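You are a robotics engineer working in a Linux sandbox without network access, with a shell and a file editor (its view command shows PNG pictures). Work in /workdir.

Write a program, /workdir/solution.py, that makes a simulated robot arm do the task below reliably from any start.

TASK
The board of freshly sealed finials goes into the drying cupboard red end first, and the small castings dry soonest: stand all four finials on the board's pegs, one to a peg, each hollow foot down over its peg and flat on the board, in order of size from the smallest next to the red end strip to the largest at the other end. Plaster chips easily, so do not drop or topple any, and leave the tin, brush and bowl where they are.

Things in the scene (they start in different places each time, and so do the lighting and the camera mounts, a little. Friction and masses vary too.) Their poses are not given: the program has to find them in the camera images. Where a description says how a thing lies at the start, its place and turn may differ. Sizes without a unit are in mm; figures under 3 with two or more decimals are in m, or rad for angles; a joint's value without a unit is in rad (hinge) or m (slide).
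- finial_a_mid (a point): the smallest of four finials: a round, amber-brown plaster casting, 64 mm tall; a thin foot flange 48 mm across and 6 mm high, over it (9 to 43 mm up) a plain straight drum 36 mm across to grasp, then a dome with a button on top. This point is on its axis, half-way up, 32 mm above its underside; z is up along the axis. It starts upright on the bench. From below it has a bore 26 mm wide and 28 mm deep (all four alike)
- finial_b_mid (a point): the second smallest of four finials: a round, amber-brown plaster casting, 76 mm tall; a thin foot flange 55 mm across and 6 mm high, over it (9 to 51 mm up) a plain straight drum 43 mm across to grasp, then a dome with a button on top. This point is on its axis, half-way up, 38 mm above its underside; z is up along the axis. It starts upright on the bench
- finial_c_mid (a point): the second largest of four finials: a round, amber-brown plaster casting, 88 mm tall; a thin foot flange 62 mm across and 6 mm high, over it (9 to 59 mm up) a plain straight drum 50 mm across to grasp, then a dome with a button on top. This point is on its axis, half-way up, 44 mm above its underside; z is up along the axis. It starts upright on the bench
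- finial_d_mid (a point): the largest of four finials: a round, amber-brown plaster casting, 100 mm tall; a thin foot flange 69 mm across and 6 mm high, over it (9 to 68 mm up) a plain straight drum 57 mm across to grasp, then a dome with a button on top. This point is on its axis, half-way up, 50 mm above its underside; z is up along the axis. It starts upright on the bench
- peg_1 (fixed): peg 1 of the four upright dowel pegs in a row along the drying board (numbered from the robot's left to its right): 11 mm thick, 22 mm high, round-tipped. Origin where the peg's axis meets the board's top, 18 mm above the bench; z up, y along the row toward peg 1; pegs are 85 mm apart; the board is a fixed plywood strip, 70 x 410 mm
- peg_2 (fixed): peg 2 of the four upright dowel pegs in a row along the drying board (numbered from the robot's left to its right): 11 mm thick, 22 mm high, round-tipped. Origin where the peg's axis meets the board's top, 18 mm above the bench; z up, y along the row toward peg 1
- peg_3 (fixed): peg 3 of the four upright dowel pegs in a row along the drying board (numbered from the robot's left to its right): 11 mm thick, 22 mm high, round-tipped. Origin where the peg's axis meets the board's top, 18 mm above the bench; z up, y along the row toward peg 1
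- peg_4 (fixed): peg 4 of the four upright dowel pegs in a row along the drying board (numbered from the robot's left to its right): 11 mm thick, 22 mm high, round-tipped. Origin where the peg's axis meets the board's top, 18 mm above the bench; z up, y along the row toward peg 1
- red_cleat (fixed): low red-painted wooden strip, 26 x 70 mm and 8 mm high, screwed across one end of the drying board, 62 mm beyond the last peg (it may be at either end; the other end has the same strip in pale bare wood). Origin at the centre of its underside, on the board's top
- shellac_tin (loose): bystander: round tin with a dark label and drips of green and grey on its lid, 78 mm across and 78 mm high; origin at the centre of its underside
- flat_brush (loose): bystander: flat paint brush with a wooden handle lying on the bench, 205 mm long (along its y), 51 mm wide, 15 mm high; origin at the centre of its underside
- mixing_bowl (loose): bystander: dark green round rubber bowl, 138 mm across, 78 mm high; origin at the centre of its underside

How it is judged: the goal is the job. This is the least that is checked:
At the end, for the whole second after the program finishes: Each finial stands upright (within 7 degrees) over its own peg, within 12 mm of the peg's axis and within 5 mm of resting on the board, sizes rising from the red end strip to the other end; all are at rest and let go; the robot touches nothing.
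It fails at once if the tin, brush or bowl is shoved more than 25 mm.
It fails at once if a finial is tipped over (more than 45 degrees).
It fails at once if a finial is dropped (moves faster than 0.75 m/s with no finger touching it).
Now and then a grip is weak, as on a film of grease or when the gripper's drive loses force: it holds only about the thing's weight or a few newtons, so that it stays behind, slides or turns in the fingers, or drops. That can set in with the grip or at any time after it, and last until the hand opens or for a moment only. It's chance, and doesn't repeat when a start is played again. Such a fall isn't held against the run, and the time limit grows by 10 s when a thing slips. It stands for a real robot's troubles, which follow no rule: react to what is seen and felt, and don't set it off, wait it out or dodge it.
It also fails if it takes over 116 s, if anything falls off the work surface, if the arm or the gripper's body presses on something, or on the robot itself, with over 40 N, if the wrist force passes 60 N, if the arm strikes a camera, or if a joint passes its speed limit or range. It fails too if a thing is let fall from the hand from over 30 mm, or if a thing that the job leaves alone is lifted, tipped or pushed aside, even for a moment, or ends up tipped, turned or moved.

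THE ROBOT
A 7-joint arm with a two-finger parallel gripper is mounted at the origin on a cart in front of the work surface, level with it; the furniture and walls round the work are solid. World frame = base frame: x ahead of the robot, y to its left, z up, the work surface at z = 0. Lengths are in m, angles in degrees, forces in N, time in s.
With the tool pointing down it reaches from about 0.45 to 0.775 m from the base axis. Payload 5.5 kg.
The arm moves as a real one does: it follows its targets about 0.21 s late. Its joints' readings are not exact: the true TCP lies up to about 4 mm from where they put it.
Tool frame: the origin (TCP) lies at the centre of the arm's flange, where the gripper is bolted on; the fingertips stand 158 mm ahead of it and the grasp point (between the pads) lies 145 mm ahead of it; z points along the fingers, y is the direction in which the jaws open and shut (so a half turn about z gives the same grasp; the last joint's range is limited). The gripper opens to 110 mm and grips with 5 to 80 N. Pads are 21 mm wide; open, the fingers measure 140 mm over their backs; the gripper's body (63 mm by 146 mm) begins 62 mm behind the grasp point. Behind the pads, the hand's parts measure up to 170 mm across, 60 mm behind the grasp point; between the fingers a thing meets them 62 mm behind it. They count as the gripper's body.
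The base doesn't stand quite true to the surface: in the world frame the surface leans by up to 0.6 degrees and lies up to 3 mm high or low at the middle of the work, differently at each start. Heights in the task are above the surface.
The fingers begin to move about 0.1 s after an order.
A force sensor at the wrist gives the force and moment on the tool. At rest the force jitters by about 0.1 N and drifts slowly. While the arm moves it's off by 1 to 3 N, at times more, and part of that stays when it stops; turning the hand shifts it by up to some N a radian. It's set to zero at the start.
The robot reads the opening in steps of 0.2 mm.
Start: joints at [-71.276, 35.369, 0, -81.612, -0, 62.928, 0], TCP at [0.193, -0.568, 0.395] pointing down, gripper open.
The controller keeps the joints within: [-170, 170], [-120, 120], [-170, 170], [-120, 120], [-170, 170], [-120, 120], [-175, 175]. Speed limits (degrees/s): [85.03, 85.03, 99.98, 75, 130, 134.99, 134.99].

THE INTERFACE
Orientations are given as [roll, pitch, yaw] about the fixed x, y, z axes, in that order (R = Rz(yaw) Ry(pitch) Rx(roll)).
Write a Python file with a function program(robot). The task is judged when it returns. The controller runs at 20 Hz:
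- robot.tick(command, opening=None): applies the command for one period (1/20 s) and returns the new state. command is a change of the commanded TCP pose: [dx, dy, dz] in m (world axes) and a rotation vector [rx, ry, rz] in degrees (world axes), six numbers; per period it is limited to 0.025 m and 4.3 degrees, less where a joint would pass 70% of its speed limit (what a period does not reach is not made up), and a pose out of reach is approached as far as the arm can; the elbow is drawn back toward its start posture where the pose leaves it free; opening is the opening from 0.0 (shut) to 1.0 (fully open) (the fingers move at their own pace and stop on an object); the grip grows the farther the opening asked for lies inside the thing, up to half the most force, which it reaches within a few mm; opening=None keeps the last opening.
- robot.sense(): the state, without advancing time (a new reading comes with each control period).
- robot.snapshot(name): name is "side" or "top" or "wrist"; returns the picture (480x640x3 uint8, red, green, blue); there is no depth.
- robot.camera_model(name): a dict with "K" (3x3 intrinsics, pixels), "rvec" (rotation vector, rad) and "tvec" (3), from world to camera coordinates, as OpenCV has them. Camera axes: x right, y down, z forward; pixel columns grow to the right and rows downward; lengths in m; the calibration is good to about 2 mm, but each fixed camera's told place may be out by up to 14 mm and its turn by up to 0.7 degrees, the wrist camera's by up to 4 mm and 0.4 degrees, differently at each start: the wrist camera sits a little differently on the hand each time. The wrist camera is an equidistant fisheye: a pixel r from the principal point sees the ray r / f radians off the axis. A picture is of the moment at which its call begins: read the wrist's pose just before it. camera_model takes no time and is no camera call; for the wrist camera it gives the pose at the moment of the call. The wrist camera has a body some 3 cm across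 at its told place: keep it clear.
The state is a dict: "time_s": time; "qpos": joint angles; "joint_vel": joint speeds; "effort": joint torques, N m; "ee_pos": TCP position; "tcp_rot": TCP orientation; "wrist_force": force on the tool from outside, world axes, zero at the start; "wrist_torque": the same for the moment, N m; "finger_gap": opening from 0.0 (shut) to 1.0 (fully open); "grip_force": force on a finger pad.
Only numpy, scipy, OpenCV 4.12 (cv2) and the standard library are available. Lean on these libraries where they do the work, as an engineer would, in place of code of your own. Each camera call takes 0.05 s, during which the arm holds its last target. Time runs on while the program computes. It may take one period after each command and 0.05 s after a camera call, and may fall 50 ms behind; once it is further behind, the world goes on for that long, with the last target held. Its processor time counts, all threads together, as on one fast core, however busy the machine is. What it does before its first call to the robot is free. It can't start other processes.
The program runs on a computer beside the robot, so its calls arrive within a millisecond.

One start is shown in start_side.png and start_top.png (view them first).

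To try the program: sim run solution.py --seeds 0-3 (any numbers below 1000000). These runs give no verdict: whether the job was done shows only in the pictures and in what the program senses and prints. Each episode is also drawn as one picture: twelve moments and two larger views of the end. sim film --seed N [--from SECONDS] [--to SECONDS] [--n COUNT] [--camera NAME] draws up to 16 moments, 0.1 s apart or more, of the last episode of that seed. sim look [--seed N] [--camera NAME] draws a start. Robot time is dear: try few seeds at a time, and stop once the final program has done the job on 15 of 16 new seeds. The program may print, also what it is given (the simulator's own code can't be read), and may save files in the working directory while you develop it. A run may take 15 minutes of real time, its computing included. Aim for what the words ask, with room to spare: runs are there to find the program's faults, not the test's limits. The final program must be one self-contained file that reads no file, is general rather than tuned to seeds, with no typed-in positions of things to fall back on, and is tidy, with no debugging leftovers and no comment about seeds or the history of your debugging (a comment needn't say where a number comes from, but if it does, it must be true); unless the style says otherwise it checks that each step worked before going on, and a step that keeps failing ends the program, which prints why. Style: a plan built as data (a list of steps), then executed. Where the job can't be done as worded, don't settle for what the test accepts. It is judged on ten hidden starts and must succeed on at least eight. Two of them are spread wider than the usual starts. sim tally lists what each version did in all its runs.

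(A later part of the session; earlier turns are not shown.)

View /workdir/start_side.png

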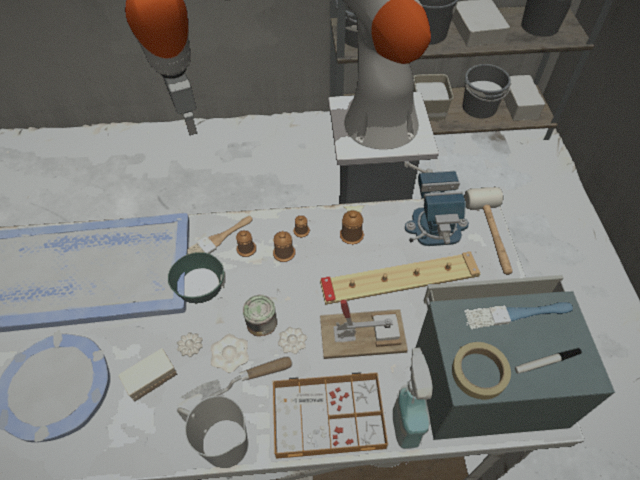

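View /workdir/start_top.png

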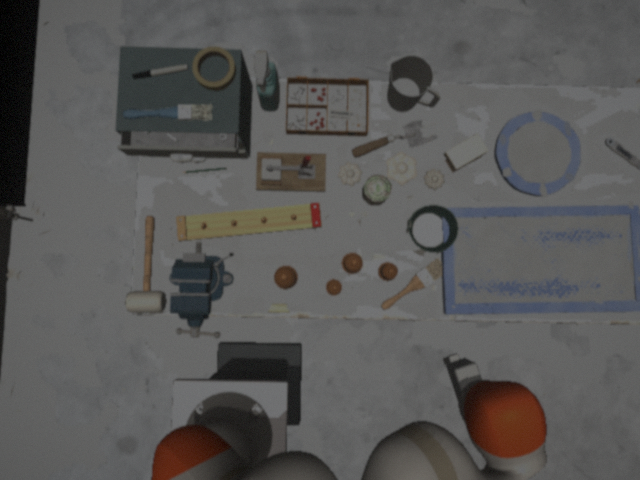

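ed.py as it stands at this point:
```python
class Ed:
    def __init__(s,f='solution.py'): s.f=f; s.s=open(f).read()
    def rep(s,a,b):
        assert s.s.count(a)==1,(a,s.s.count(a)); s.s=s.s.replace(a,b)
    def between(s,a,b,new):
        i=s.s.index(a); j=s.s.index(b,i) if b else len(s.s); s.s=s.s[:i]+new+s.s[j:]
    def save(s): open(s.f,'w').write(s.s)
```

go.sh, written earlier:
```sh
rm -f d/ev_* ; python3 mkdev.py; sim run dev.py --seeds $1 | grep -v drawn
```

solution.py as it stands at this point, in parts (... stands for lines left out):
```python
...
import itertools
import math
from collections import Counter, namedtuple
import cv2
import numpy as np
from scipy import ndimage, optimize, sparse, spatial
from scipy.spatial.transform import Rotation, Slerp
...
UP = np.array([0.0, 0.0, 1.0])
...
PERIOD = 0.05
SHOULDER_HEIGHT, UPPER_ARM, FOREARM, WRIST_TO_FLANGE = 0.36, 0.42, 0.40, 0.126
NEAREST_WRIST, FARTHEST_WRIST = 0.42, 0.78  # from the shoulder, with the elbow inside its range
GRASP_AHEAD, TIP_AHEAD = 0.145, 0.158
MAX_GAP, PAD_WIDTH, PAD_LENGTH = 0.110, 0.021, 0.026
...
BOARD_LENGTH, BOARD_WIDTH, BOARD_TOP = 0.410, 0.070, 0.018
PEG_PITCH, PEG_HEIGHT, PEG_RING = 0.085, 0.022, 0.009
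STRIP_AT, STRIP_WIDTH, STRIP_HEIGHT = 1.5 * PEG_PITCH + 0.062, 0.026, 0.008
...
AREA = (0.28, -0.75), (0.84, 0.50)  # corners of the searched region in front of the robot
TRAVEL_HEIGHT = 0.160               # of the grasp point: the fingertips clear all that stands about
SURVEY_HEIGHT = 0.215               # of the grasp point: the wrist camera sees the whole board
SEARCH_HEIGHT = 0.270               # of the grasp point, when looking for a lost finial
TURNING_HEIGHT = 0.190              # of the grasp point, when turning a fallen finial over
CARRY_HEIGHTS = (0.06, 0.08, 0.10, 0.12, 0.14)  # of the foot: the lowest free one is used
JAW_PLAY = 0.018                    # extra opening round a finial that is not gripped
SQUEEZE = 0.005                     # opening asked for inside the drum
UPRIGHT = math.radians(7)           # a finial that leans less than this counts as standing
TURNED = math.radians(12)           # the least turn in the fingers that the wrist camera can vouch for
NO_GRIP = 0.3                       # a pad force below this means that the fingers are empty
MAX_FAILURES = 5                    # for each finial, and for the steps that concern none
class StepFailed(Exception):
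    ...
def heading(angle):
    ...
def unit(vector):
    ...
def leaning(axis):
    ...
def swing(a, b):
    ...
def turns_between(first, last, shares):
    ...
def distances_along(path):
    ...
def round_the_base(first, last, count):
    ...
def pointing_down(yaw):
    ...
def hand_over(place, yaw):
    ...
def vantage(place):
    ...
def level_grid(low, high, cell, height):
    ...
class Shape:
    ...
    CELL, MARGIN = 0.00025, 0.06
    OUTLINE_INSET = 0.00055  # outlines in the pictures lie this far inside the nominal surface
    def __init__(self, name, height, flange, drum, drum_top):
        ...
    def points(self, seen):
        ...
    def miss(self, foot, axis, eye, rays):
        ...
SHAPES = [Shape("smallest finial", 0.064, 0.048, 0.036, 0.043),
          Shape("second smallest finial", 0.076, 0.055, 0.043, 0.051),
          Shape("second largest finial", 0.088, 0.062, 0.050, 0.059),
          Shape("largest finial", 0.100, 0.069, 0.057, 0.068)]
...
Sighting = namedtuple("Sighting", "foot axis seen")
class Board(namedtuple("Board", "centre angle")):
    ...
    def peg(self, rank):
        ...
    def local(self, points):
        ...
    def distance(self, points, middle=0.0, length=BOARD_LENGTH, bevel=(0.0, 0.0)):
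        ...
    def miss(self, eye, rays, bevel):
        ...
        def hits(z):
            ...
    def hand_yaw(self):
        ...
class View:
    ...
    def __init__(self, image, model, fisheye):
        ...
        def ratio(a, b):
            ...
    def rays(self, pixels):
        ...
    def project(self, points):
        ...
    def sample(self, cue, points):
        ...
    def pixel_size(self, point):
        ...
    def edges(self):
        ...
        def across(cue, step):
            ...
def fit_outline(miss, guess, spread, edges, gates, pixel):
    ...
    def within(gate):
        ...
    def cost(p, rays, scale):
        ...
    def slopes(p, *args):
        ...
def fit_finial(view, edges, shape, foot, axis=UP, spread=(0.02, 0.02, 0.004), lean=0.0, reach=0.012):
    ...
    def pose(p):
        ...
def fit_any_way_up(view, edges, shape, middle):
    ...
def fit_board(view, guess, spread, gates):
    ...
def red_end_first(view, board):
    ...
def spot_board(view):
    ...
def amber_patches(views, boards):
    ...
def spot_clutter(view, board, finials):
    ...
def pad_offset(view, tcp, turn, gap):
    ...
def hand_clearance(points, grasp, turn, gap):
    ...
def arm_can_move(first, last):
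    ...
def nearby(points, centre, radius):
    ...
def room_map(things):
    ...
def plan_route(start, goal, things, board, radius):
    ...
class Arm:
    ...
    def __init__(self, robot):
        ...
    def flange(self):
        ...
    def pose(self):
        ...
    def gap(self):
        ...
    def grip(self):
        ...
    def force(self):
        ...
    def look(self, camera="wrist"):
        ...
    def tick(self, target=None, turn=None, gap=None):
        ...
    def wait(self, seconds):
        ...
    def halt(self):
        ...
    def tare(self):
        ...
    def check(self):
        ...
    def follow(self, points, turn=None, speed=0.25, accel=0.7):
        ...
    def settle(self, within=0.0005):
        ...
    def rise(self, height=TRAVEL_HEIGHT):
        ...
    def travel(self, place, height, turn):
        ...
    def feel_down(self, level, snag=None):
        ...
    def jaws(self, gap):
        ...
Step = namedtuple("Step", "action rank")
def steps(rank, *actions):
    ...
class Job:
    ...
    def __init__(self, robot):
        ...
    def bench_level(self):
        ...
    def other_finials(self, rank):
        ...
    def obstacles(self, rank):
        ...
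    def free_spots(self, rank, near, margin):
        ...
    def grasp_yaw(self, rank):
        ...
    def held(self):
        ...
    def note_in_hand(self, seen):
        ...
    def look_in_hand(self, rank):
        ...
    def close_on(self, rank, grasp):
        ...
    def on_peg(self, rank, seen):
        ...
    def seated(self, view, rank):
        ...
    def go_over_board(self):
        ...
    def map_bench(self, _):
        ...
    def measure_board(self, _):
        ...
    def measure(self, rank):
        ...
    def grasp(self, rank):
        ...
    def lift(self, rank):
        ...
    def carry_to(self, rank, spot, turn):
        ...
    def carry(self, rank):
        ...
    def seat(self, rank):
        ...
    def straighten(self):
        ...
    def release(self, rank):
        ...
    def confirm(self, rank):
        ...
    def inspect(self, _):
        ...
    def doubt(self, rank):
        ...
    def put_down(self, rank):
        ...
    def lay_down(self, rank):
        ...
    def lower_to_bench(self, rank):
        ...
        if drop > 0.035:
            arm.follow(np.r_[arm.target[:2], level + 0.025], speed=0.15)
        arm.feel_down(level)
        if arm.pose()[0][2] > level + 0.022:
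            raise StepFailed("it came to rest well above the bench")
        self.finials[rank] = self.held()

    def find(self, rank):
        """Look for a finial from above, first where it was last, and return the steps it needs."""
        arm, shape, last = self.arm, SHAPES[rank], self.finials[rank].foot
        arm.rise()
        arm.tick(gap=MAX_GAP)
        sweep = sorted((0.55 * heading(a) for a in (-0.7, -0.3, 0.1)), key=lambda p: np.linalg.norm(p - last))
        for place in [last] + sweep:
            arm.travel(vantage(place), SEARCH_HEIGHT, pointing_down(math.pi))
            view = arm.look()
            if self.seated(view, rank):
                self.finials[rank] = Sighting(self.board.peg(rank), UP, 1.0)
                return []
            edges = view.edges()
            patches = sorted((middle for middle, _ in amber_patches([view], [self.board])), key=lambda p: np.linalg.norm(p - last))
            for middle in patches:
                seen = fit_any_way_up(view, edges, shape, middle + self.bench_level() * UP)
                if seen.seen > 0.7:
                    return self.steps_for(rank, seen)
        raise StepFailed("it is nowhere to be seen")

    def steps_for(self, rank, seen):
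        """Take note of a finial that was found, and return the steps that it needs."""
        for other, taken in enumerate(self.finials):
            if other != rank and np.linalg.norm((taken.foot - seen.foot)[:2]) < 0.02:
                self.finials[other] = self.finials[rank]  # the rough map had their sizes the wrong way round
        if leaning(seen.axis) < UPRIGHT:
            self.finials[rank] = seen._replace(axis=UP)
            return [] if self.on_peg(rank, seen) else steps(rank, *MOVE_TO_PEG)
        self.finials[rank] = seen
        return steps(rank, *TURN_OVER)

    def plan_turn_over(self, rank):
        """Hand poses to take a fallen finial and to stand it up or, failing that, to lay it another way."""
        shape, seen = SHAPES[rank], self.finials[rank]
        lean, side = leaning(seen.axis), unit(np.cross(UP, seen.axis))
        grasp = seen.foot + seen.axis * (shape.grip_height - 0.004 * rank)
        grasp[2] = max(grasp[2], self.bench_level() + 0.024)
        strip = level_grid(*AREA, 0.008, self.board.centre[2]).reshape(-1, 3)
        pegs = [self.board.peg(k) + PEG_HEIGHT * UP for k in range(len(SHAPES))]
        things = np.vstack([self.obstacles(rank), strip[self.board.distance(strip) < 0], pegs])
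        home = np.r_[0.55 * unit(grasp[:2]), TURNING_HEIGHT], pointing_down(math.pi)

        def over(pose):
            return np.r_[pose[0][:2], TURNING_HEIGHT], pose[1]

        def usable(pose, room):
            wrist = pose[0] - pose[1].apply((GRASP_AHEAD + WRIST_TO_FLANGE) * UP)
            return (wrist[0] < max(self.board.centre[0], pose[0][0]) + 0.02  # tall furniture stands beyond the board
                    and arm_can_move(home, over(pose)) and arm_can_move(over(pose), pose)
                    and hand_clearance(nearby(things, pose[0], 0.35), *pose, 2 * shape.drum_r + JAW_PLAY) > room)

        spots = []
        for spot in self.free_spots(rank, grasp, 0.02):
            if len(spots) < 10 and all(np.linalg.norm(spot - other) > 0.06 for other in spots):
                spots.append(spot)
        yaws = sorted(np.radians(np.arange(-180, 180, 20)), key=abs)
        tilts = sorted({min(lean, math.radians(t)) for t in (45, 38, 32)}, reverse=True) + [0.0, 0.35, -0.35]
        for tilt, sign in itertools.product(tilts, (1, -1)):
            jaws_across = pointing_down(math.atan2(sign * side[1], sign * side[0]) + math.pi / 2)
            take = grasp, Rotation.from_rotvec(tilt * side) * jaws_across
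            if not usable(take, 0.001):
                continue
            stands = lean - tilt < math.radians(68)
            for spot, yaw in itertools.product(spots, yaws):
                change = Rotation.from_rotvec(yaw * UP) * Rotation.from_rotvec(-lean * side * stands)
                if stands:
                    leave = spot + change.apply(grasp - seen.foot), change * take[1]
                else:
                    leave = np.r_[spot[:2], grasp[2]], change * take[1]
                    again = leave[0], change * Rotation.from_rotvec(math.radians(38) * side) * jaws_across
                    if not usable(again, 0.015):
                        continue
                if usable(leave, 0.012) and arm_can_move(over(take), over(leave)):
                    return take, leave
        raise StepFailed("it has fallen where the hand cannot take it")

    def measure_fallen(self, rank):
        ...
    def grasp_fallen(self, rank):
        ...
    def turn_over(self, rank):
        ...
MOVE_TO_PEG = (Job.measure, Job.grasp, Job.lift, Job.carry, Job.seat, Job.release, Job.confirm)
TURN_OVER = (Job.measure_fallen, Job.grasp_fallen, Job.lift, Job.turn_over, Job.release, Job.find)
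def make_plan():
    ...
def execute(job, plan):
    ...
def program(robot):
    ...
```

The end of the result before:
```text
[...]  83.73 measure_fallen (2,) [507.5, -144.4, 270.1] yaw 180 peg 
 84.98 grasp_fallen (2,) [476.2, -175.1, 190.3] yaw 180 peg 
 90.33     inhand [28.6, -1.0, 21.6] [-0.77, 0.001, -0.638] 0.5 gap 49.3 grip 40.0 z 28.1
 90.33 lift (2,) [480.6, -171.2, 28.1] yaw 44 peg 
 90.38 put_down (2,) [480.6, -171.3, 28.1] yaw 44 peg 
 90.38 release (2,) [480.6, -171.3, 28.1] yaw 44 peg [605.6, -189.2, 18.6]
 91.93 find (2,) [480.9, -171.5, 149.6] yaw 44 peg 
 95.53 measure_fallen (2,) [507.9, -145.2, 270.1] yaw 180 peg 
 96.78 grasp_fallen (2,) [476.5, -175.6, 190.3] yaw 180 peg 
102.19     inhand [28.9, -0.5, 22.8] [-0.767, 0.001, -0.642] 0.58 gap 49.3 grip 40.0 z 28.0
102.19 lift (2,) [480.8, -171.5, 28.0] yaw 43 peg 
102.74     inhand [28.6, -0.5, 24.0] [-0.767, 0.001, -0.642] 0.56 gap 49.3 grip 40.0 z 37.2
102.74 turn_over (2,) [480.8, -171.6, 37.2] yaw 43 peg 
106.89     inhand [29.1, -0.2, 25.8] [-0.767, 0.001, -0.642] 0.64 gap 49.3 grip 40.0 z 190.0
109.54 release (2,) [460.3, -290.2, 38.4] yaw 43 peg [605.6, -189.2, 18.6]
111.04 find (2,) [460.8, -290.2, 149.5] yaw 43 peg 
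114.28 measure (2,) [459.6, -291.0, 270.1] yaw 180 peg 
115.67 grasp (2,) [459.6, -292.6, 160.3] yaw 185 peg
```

```bash
cd /workdir; python3 - <<'E'
from ed import Ed
e=Ed()
e.between("    def find(","    def steps_for",'''    def find(self, rank):
        """Look for a finial, first where it was last and then all over, and return the steps it needs."""
        arm, shape, last = self.arm, SHAPES[rank], self.finials[rank].foot
        arm.rise()
        arm.tick(gap=MAX_GAP)
        sweep = sorted((0.55 * heading(a) for a in (-0.7, -0.3, 0.1)), key=lambda p: np.linalg.norm(p - last))
        lookouts = [(arm.target, arm.target[2], arm.turn)]
        lookouts += [(vantage(place), SEARCH_HEIGHT, pointing_down(math.pi)) for place in [last] + sweep]
        for tried, lookout in enumerate(lookouts):
            arm.travel(*lookout)
            view = arm.look()
            if self.seated(view, rank):
                self.finials[rank] = Sighting(self.board.peg(rank), UP, 1.0)
                return []
            edges, best = view.edges(), Sighting(last, UP, 0.0)
            patches = sorted((middle for middle, _ in amber_patches([view], [self.board])), key=lambda p: np.linalg.norm(p - last))
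            for middle in patches if tried else patches[:1]:
                best = max(best, fit_any_way_up(view, edges, shape, middle + self.bench_level() * UP), key=lambda f: f.seen)
                if best.seen > 0.9:
                    break
            if best.seen > (0.7 if tried else 0.9):
                return self.steps_for(rank, best)
        raise StepFailed("it is nowhere to be seen")

''')
e.between("        for tilt, sign in","            take = grasp",'''        across = math.atan2(side[1], side[0]) + math.pi / 2
        jaw_yaws = sorted((across, across + math.pi), key=math.cos)
        for tilt, jaw_yaw in itertools.product(tilts, jaw_yaws):
            jaws_across = pointing_down(jaw_yaw)
''')
e.save()
E
cat > inject.py <<'E'
_carry=Job.carry_to; _done=[]
def _arm(s,rank,cond):
    _done.append(rank); t=Arm.tick
    def tick(a,target=None,turn=None,gap=None):
        if cond(a):
            gap=2*SHAPES[rank].drum_r+0.003; Arm.tick=t; _ev('INJECT')
        t(a,target,turn,gap)
    Arm.tick=tick
def _c(s,rank,spot,turn):
    p0=s.arm.target.copy()
    if rank==3 and rank not in _done: _arm(s,rank,lambda a:np.linalg.norm((a.target-p0)[:2])>0.025)
    if rank==1 and rank not in _done: _arm(s,rank,lambda a:np.linalg.norm((a.target-spot)[:2])<0.004 and a.target[2]<0.088)
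    return _carry(s,rank,spot,turn)
Job.carry_to=_c
def hand_over(place, yaw):
    return Rotation.from_rotvec(unit(np.cross(UP, place)) * 0.02 / (GRASP_AHEAD + WRIST_TO_FLANGE)) * pointing_down(yaw)
E
sh go.sh 10-11; for f in d/ev_*; do echo $f; grep -v "fit_" $f ; done
```

```text
seed 10: ran (78.47 s, 1.32 s of it while the program computed)
  peaks (forces smoothed over 0.04 s; joint_speed as a share of its limit): {'wrist_N': 5.81, 'joint_speed': 0.6}
  printed:
    second smallest finial: step 'carry' failed: the grip fell to 12.1 N
    second smallest finial: step 'seat' failed: the grip fell to 0.0 N
    largest finial: step 'lift' failed: it did not come up with the hand
    largest finial: step 'carry' failed: the grip fell to 0.0 N
    All four finials are seen standing on their pegs.
    log 9838
seed 11: ran (81.88 s, 0.83 s of it while the program computed)
  peaks (forces smoothed over 0.04 s; joint_speed as a share of its limit): {'wrist_N': 9.27, 'joint_speed': 0.51}
  printed:
    second smallest finial: step 'lift' failed: the grip fell to 5.6 N
    second smallest finial: step 'seat' failed: the grip fell to 0.0 N
    largest finial: step 'lift' failed: the grip fell to 8.0 N
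    largest finial: step 'carry' failed: the grip fell to 0.0 N
    largest finial: step 'carry' failed: the grip fell to 28.7 N
    All four finials are seen standing on their pegs.
    log 968
2 run
d/ev_968.txt
  0.00 map_bench (None,) [192.6, -568.2, 250.0] yaw 109 peg 
  0.32 measure_board (None,) [192.6, -568.2, 250.0] yaw 109 peg 
  3.57     pad_offset #2 [3.0, -1.5, 0.9]
  3.62 measure (0,) [535.7, -35.1, 215.1] yaw 174 peg 
  5.57 grasp (0,) [375.3, -248.3, 160.1] yaw 170 peg 
  8.02     inhand [-2.2, -0.8, 31.2] [0.067, 0.03, -0.997] 0.61 gap 35.4 grip 39.9 z 28.6
  8.02 lift (0,) [372.0, -248.0, 28.6] yaw 170 peg 
  8.57     inhand [-2.6, -0.9, 30.7] [0.067, 0.03, -0.997] 0.64 gap 35.4 grip 39.9 z 37.8
  8.57 carry (0,) [372.0, -248.1, 37.8] yaw 170 peg 
 11.57 seat (0,) [582.7, -184.4, 88.7] yaw 172 peg 
 11.77     inhand [-2.6, -0.9, 30.8] [0.067, 0.03, -0.997] 0.64 gap 35.4 grip 39.9 z 87.6
 14.62 release (0,) [583.0, -182.4, 49.1] yaw 172 peg [585.3, -183.4, 16.3]
 16.02 confirm (0,) [583.3, -182.5, 148.1] yaw 172 peg 
 16.37 measure (1,) [582.9, -182.5, 159.3] yaw 172 peg 
 18.17 grasp (1,) [444.4, -75.2, 160.1] yaw 115 peg 
 20.62     inhand [-1.0, 2.6, 38.5] [0.035, -0.064, -0.997] 0.61 gap 42.8 grip 39.8 z 34.7
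 20.62 lift (1,) [443.0, -69.8, 34.7] yaw 110 peg 
 20.67 put_down (1,) [442.9, -69.7, 34.6] yaw 110 peg 
 20.67 release (1,) [442.9, -69.7, 34.6] yaw 110 peg [597.6, -99.3, 16.3]
 22.17 find (1,) [443.2, -69.8, 148.9] yaw 110 peg 
 22.64 measure (1,) [442.9, -69.8, 159.6] yaw 110 peg 
 22.94 grasp (1,) [442.8, -69.7, 160.0] yaw 110 peg 
 25.29     inhand [-1.1, 2.5, 38.4] [0.035, -0.064, -0.997] 0.56 gap 42.8 grip 39.8 z 34.7
 25.29 lift (1,) [442.4, -69.9, 34.7] yaw 110 peg 
 25.84     inhand [-1.5, 2.5, 38.6] [0.035, -0.064, -0.997] 0.53 gap 42.8 grip 39.8 z 43.9
 25.84 carry (1,) [442.4, -69.8, 43.9] yaw 110 peg 
 28.14 seat (1,) [594.1, -100.2, 96.4] yaw 171 peg 
 28.34     inhand [-1.7, 2.4, 38.0] [0.035, -0.064, -0.997] 0.56 gap 42.8 grip 39.8 z 95.4
 28.74 INJECT
 28.94 put_down (1,) [595.6, -101.5, 87.4] yaw 172 peg 
 28.94 release (1,) [595.6, -101.5, 87.4] yaw 172 peg [597.6, -99.3, 16.3]
 29.99 find (1,) [596.1, -101.6, 144.4] yaw 172 peg 
 30.44 measure (2,) [595.7, -101.4, 159.7] yaw 172 peg 
 32.04 grasp (2,) [474.1, -229.5, 160.1] yaw 170 peg 
 34.34     inhand [-3.4, -0.8, 46.2] [0.071, 0.02, -0.997] 0.56 gap 49.3 grip 39.8 z 42.5
 34.34 lift (2,) [472.1, -229.1, 42.5] yaw 170 peg 
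 34.89     inhand [-3.3, -0.8, 46.2] [0.071, 0.02, -0.997] 0.56 gap 49.3 grip 39.8 z 51.8
 34.89 carry (2,) [472.1, -229.1, 51.8] yaw 170 peg 
 37.69 seat (2,) [604.3, -13.7, 104.0] yaw 172 peg 
 37.89     inhand [-3.6, -1.0, 45.5] [0.071, 0.02, -0.997] 0.56 gap 49.3 grip 39.8 z 103.1
 41.09 release (2,) [606.7, -13.3, 62.5] yaw 172 peg [609.8, -15.2, 16.3]
 42.39 confirm (2,) [607.1, -13.4, 147.0] yaw 172 peg 
 42.74 measure (3,) [606.7, -13.4, 159.2] yaw 172 peg 
 45.54 grasp (3,) [419.8, -496.2, 160.0] yaw 170 peg 
 48.19     inhand [-3.8, -0.9, 53.9] [0.071, 0.019, -0.997] 0.56 gap 56.3 grip 39.9 z 50.8
 48.19 lift (3,) [413.6, -497.8, 50.8] yaw 145 peg 
 48.24 put_down (3,) [413.6, -497.8, 50.8] yaw 145 peg 
 48.24 release (3,) [413.6, -497.8, 50.8] yaw 145 peg [622.1, 68.9, 16.3]
 49.64 find (3,) [413.8, -498.0, 148.3] yaw 145 peg 
 50.09 measure (3,) [413.6, -497.9, 159.6] yaw 145 peg 
 50.79 grasp (3,) [413.4, -498.1, 160.0] yaw 150 peg 
 53.09     inhand [-3.8, -0.9, 54.4] [0.071, 0.019, -0.997] 0.53 gap 56.3 grip 39.9 z 51.1
 53.09 lift (3,) [413.5, -498.0, 51.1] yaw 145 peg 
 53.64     inhand [-4.2, -1.0, 54.5] [0.071, 0.019, -0.997] 0.56 gap 56.3 grip 39.8 z 60.2
 53.64 carry (3,) [413.5, -497.9, 60.2] yaw 145 peg 
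 54.64 INJECT
 54.79 put_down (3,) [393.8, -486.1, 112.6] yaw 146 peg 
 55.09 release (3,) [370.6, -469.0, 112.9] yaw 147 peg [622.1, 68.9, 16.3]
 55.94 find (3,) [368.3, -467.2, 141.6] yaw 147 peg 
 56.44 measure (3,) [368.3, -467.1, 159.6] yaw 147 peg 
 57.59 grasp (3,) [381.5, -492.0, 160.0] yaw 170 peg 
 59.84     inhand [-3.1, -2.5, 54.6] [0.054, 0.049, -0.997] 0.53 gap 56.8 grip 39.4 z 51.0
 59.84 lift (3,) [381.4, -491.8, 51.0] yaw 170 peg 
 60.39     inhand [-3.3, -2.5, 54.8] [0.054, 0.049, -0.997] 0.56 gap 56.8 grip 39.3 z 60.2
 60.39 carry (3,) [381.4, -491.8, 60.2] yaw 170 peg 
 60.79 put_down (3,) [381.4, -491.7, 75.3] yaw 170 peg 
 61.09     inhand [-2.8, -0.4, 61.9] [0.054, 0.049, -0.997] 0.42 gap 56.3 grip 40.0 z 94.4
 61.19     inhand [-2.8, -0.5, 61.7] [0.054, 0.049, -0.997] 0.44 gap 56.3 grip 40.0 z 96.4
 63.64 release (3,) [381.5, -491.8, 56.0] yaw 170 peg [622.1, 68.9, 16.3]
 65.04 find (3,) [381.6, -492.1, 148.9] yaw 170 peg 
 65.50 measure (3,) [381.4, -491.9, 159.6] yaw 170 peg 
 65.80 grasp (3,) [381.4, -492.0, 160.0] yaw 170 peg 
 68.05     inhand [-3.0, -2.4, 54.9] [0.055, 0.05, -0.997] 0.56 gap 56.8 grip 39.4 z 51.1
 68.05 lift (3,) [381.4, -492.1, 51.1] yaw 170 peg 
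 68.60     inhand [-3.3, -2.6, 54.8] [0.055, 0.05, -0.997] 0.58 gap 56.8 grip 39.3 z 60.2
 68.60 carry (3,) [381.5, -492.0, 60.2] yaw 170 peg 
 73.35 seat (3,) [617.0, 71.1, 112.6] yaw 172 peg 
 73.55     inhand [-3.4, -2.6, 54.7] [0.055, 0.05, -0.997] 0.53 gap 56.8 grip 39.3 z 111.6
 77.15 release (3,) [619.6, 73.1, 70.2] yaw 172 peg [622.1, 68.9, 16.3]
 78.45 confirm (3,) [619.9, 73.1, 148.1] yaw 172 peg 
 78.80 inspect (None,) [619.6, 73.0, 159.2] yaw 172 peg 
d/ev_9838.txt
  0.00 map_bench (None,) [192.6, -568.3, 250.0] yaw 109 peg 
  0.45 measure_board (None,) [192.6, -568.2, 250.0] yaw 109 peg 
  3.15     pad_offset #2 [1.8, 2.1, 0.9]
  3.20 measure (0,) [511.6, -187.1, 215.1] yaw 174 peg 
  4.70 grasp (0,) [435.9, -207.1, 160.2] yaw 215 peg 
  7.20     inhand [-1.6, -1.5, 29.3] [0.041, 0.061, -0.997] 0.58 gap 35.7 grip 39.2 z 31.8
  7.20 lift (0,) [430.0, -210.9, 31.8] yaw 210 peg 
  7.75     inhand [-2.1, -1.3, 29.6] [0.041, 0.061, -0.997] 0.56 gap 35.7 grip 39.1 z 41.0
  7.75 carry (0,) [430.0, -211.0, 41.0] yaw 210 peg 
 10.00 seat (0,) [548.7, -335.3, 91.0] yaw 174 peg 
 10.20     inhand [-2.2, -1.3, 29.4] [0.041, 0.061, -0.997] 0.53 gap 35.7 grip 39.1 z 90.0
 13.35 release (0,) [550.1, -336.2, 50.2] yaw 174 peg [552.9, -336.7, 19.9]
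 14.75 confirm (0,) [550.3, -336.3, 148.2] yaw 174 peg 
 15.10 measure (1,) [550.1, -336.2, 159.3] yaw 174 peg 
 16.80 grasp (1,) [499.7, -512.8, 160.0] yaw 135 peg 
 19.20     inhand [-2.8, 0.3, 37.7] [0.074, 0.002, -0.997] 0.56 gap 42.2 grip 40.0 z 38.4
 19.20 lift (1,) [495.1, -521.0, 38.4] yaw 135 peg 
 19.75     inhand [-3.1, 0.2, 37.3] [0.074, 0.002, -0.997] 0.53 gap 42.2 grip 40.0 z 47.6
 19.75 carry (1,) [495.1, -521.0, 47.6] yaw 135 peg 
 22.45 put_down (1,) [390.8, -342.8, 139.2] yaw 157 peg 
 22.80     inhand [-2.7, 0.4, 42.2] [0.074, 0.002, -0.997] 0.58 gap 42.2 grip 40.0 z 139.2
 24.10     inhand [-2.6, 0.4, 42.6] [0.074, 0.002, -0.997] 0.56 gap 42.2 grip 40.0 z 86.7
 26.00 release (1,) [438.3, -320.0, 43.9] yaw 161 peg [562.0, -252.2, 19.9]
 27.50 find (1,) [438.4, -320.2, 149.8] yaw 161 peg 
 27.98 measure (1,) [438.2, -320.0, 159.6] yaw 161 peg 
 29.07 grasp (1,) [439.5, -319.1, 160.0] yaw 135 peg 
 31.43     inhand [-2.8, 0.8, 37.9] [0.073, -0.012, -0.997] 0.53 gap 42.2 grip 40.0 z 39.3
 31.43 lift (1,) [439.6, -319.1, 39.3] yaw 135 peg 
 31.98     inhand [-3.0, 0.7, 37.7] [0.073, -0.012, -0.997] 0.5 gap 42.2 grip 40.0 z 48.5
 31.98 carry (1,) [439.7, -319.1, 48.5] yaw 135 peg 
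 34.02 seat (1,) [556.6, -252.4, 99.1] yaw 173 peg 
 34.23     inhand [-3.0, 0.7, 37.6] [0.073, -0.012, -0.997] 0.53 gap 42.2 grip 40.0 z 98.1
 34.73 INJECT
 34.92 put_down (1,) [558.4, -253.3, 87.5] yaw 174 peg 
 34.92 release (1,) [558.4, -253.3, 87.5] yaw 174 peg [562.0, -252.2, 19.9]
 35.98 find (1,) [558.7, -253.4, 144.4] yaw 174 peg 
 36.48 measure (2,) [558.4, -253.3, 159.6] yaw 174 peg 
 38.08 grasp (2,) [461.3, -118.1, 160.0] yaw 175 peg 
 40.42     inhand [-3.3, -0.1, 45.3] [0.073, 0.012, -0.997] 0.53 gap 49.3 grip 40.0 z 46.0
 40.42 lift (2,) [457.1, -119.7, 46.0] yaw 175 peg 
 40.98     inhand [-3.4, 0.1, 45.5] [0.073, 0.012, -0.997] 0.56 gap 49.3 grip 40.0 z 55.2
 40.98 carry (2,) [457.1, -119.7, 55.2] yaw 175 peg 
 42.92 seat (2,) [565.5, -166.7, 106.9] yaw 174 peg 
 43.12     inhand [-3.5, -0.1, 45.2] [0.073, 0.012, -0.997] 0.53 gap 49.3 grip 40.0 z 105.9
 46.48 release (2,) [567.6, -167.7, 65.3] yaw 174 peg [571.1, -167.7, 19.9]
 47.77 confirm (2,) [567.9, -167.8, 147.4] yaw 174 peg 
 48.17 measure (3,) [567.6, -167.7, 159.3] yaw 174 peg 
 50.12 grasp (3,) [450.8, -416.6, 160.0] yaw 175 peg 
 52.42     inhand [-3.1, -1.7, 54.8] [0.058, 0.046, -0.997] 0.53 gap 56.6 grip 39.5 z 53.4
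 52.42 lift (3,) [444.7, -422.0, 53.4] yaw 175 peg 
 53.29     inhand [8.5, -1.6, 86.2] [-0.33, -0.008, -0.944] 0.58 gap 56.3 grip 40.0 z 62.5
 53.29 put_down (3,) [444.7, -422.0, 62.5] yaw 175 peg 
 53.34     inhand [8.4, -1.6, 85.5] [-0.33, -0.008, -0.944] 0.58 gap 56.3 grip 40.0 z 65.1
 54.44     inhand [7.9, -1.7, 82.7] [-0.33, -0.008, -0.944] 0.53 gap 56.3 grip 40.0 z 64.9
 54.64 release (3,) [444.5, -421.8, 64.9] yaw 175 peg [580.1, -83.2, 19.9]
 55.94 find (3,) [444.7, -422.1, 147.3] yaw 175 peg 
 56.39 measure (3,) [444.5, -421.9, 159.5] yaw 175 peg 
 57.64 grasp (3,) [463.6, -423.3, 159.9] yaw 175 peg 
 59.89     inhand [-3.1, -1.9, 54.5] [0.059, 0.045, -0.997] 0.58 gap 56.6 grip 39.5 z 53.5
 59.89 lift (3,) [462.7, -422.8, 53.5] yaw 175 peg 
 60.44     inhand [-3.1, -1.8, 54.6] [0.059, 0.045, -0.997] 0.53 gap 56.6 grip 39.5 z 62.7
 60.44 carry (3,) [462.7, -422.8, 62.7] yaw 175 peg 
 61.44 INJECT
 61.59 put_down (3,) [456.5, -403.2, 116.3] yaw 175 peg 
 61.89 release (3,) [451.3, -377.9, 116.6] yaw 175 peg [580.1, -83.2, 19.9]
 62.74 find (3,) [451.0, -375.4, 143.0] yaw 175 peg 
 63.26 measure (3,) [450.8, -375.3, 159.6] yaw 175 peg 
 64.06 grasp (3,) [454.2, -399.2, 160.0] yaw 175 peg 
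 66.31     inhand [-3.3, -1.7, 54.1] [0.059, 0.044, -0.997] 0.53 gap 56.6 grip 39.6 z 53.5
 66.31 lift (3,) [454.0, -399.7, 53.5] yaw 175 peg 
 66.86     inhand [-3.3, -1.7, 54.3] [0.059, 0.044, -0.997] 0.53 gap 56.6 grip 39.5 z 62.7
 66.86 carry (3,) [454.0, -399.6, 62.7] yaw 175 peg 
 70.16 seat (3,) [574.8, -80.4, 115.6] yaw 174 peg 
 70.36     inhand [-3.2, -1.7, 54.4] [0.059, 0.044, -0.997] 0.53 gap 56.6 grip 39.5 z 114.6
 73.86 release (3,) [577.3, -81.3, 73.8] yaw 174 peg [580.1, -83.2, 19.9]
 75.06 confirm (3,) [577.6, -81.4, 145.4] yaw 174 peg 
 75.41 inspect (None,) [577.2, -81.3, 159.1] yaw 174 peg
```

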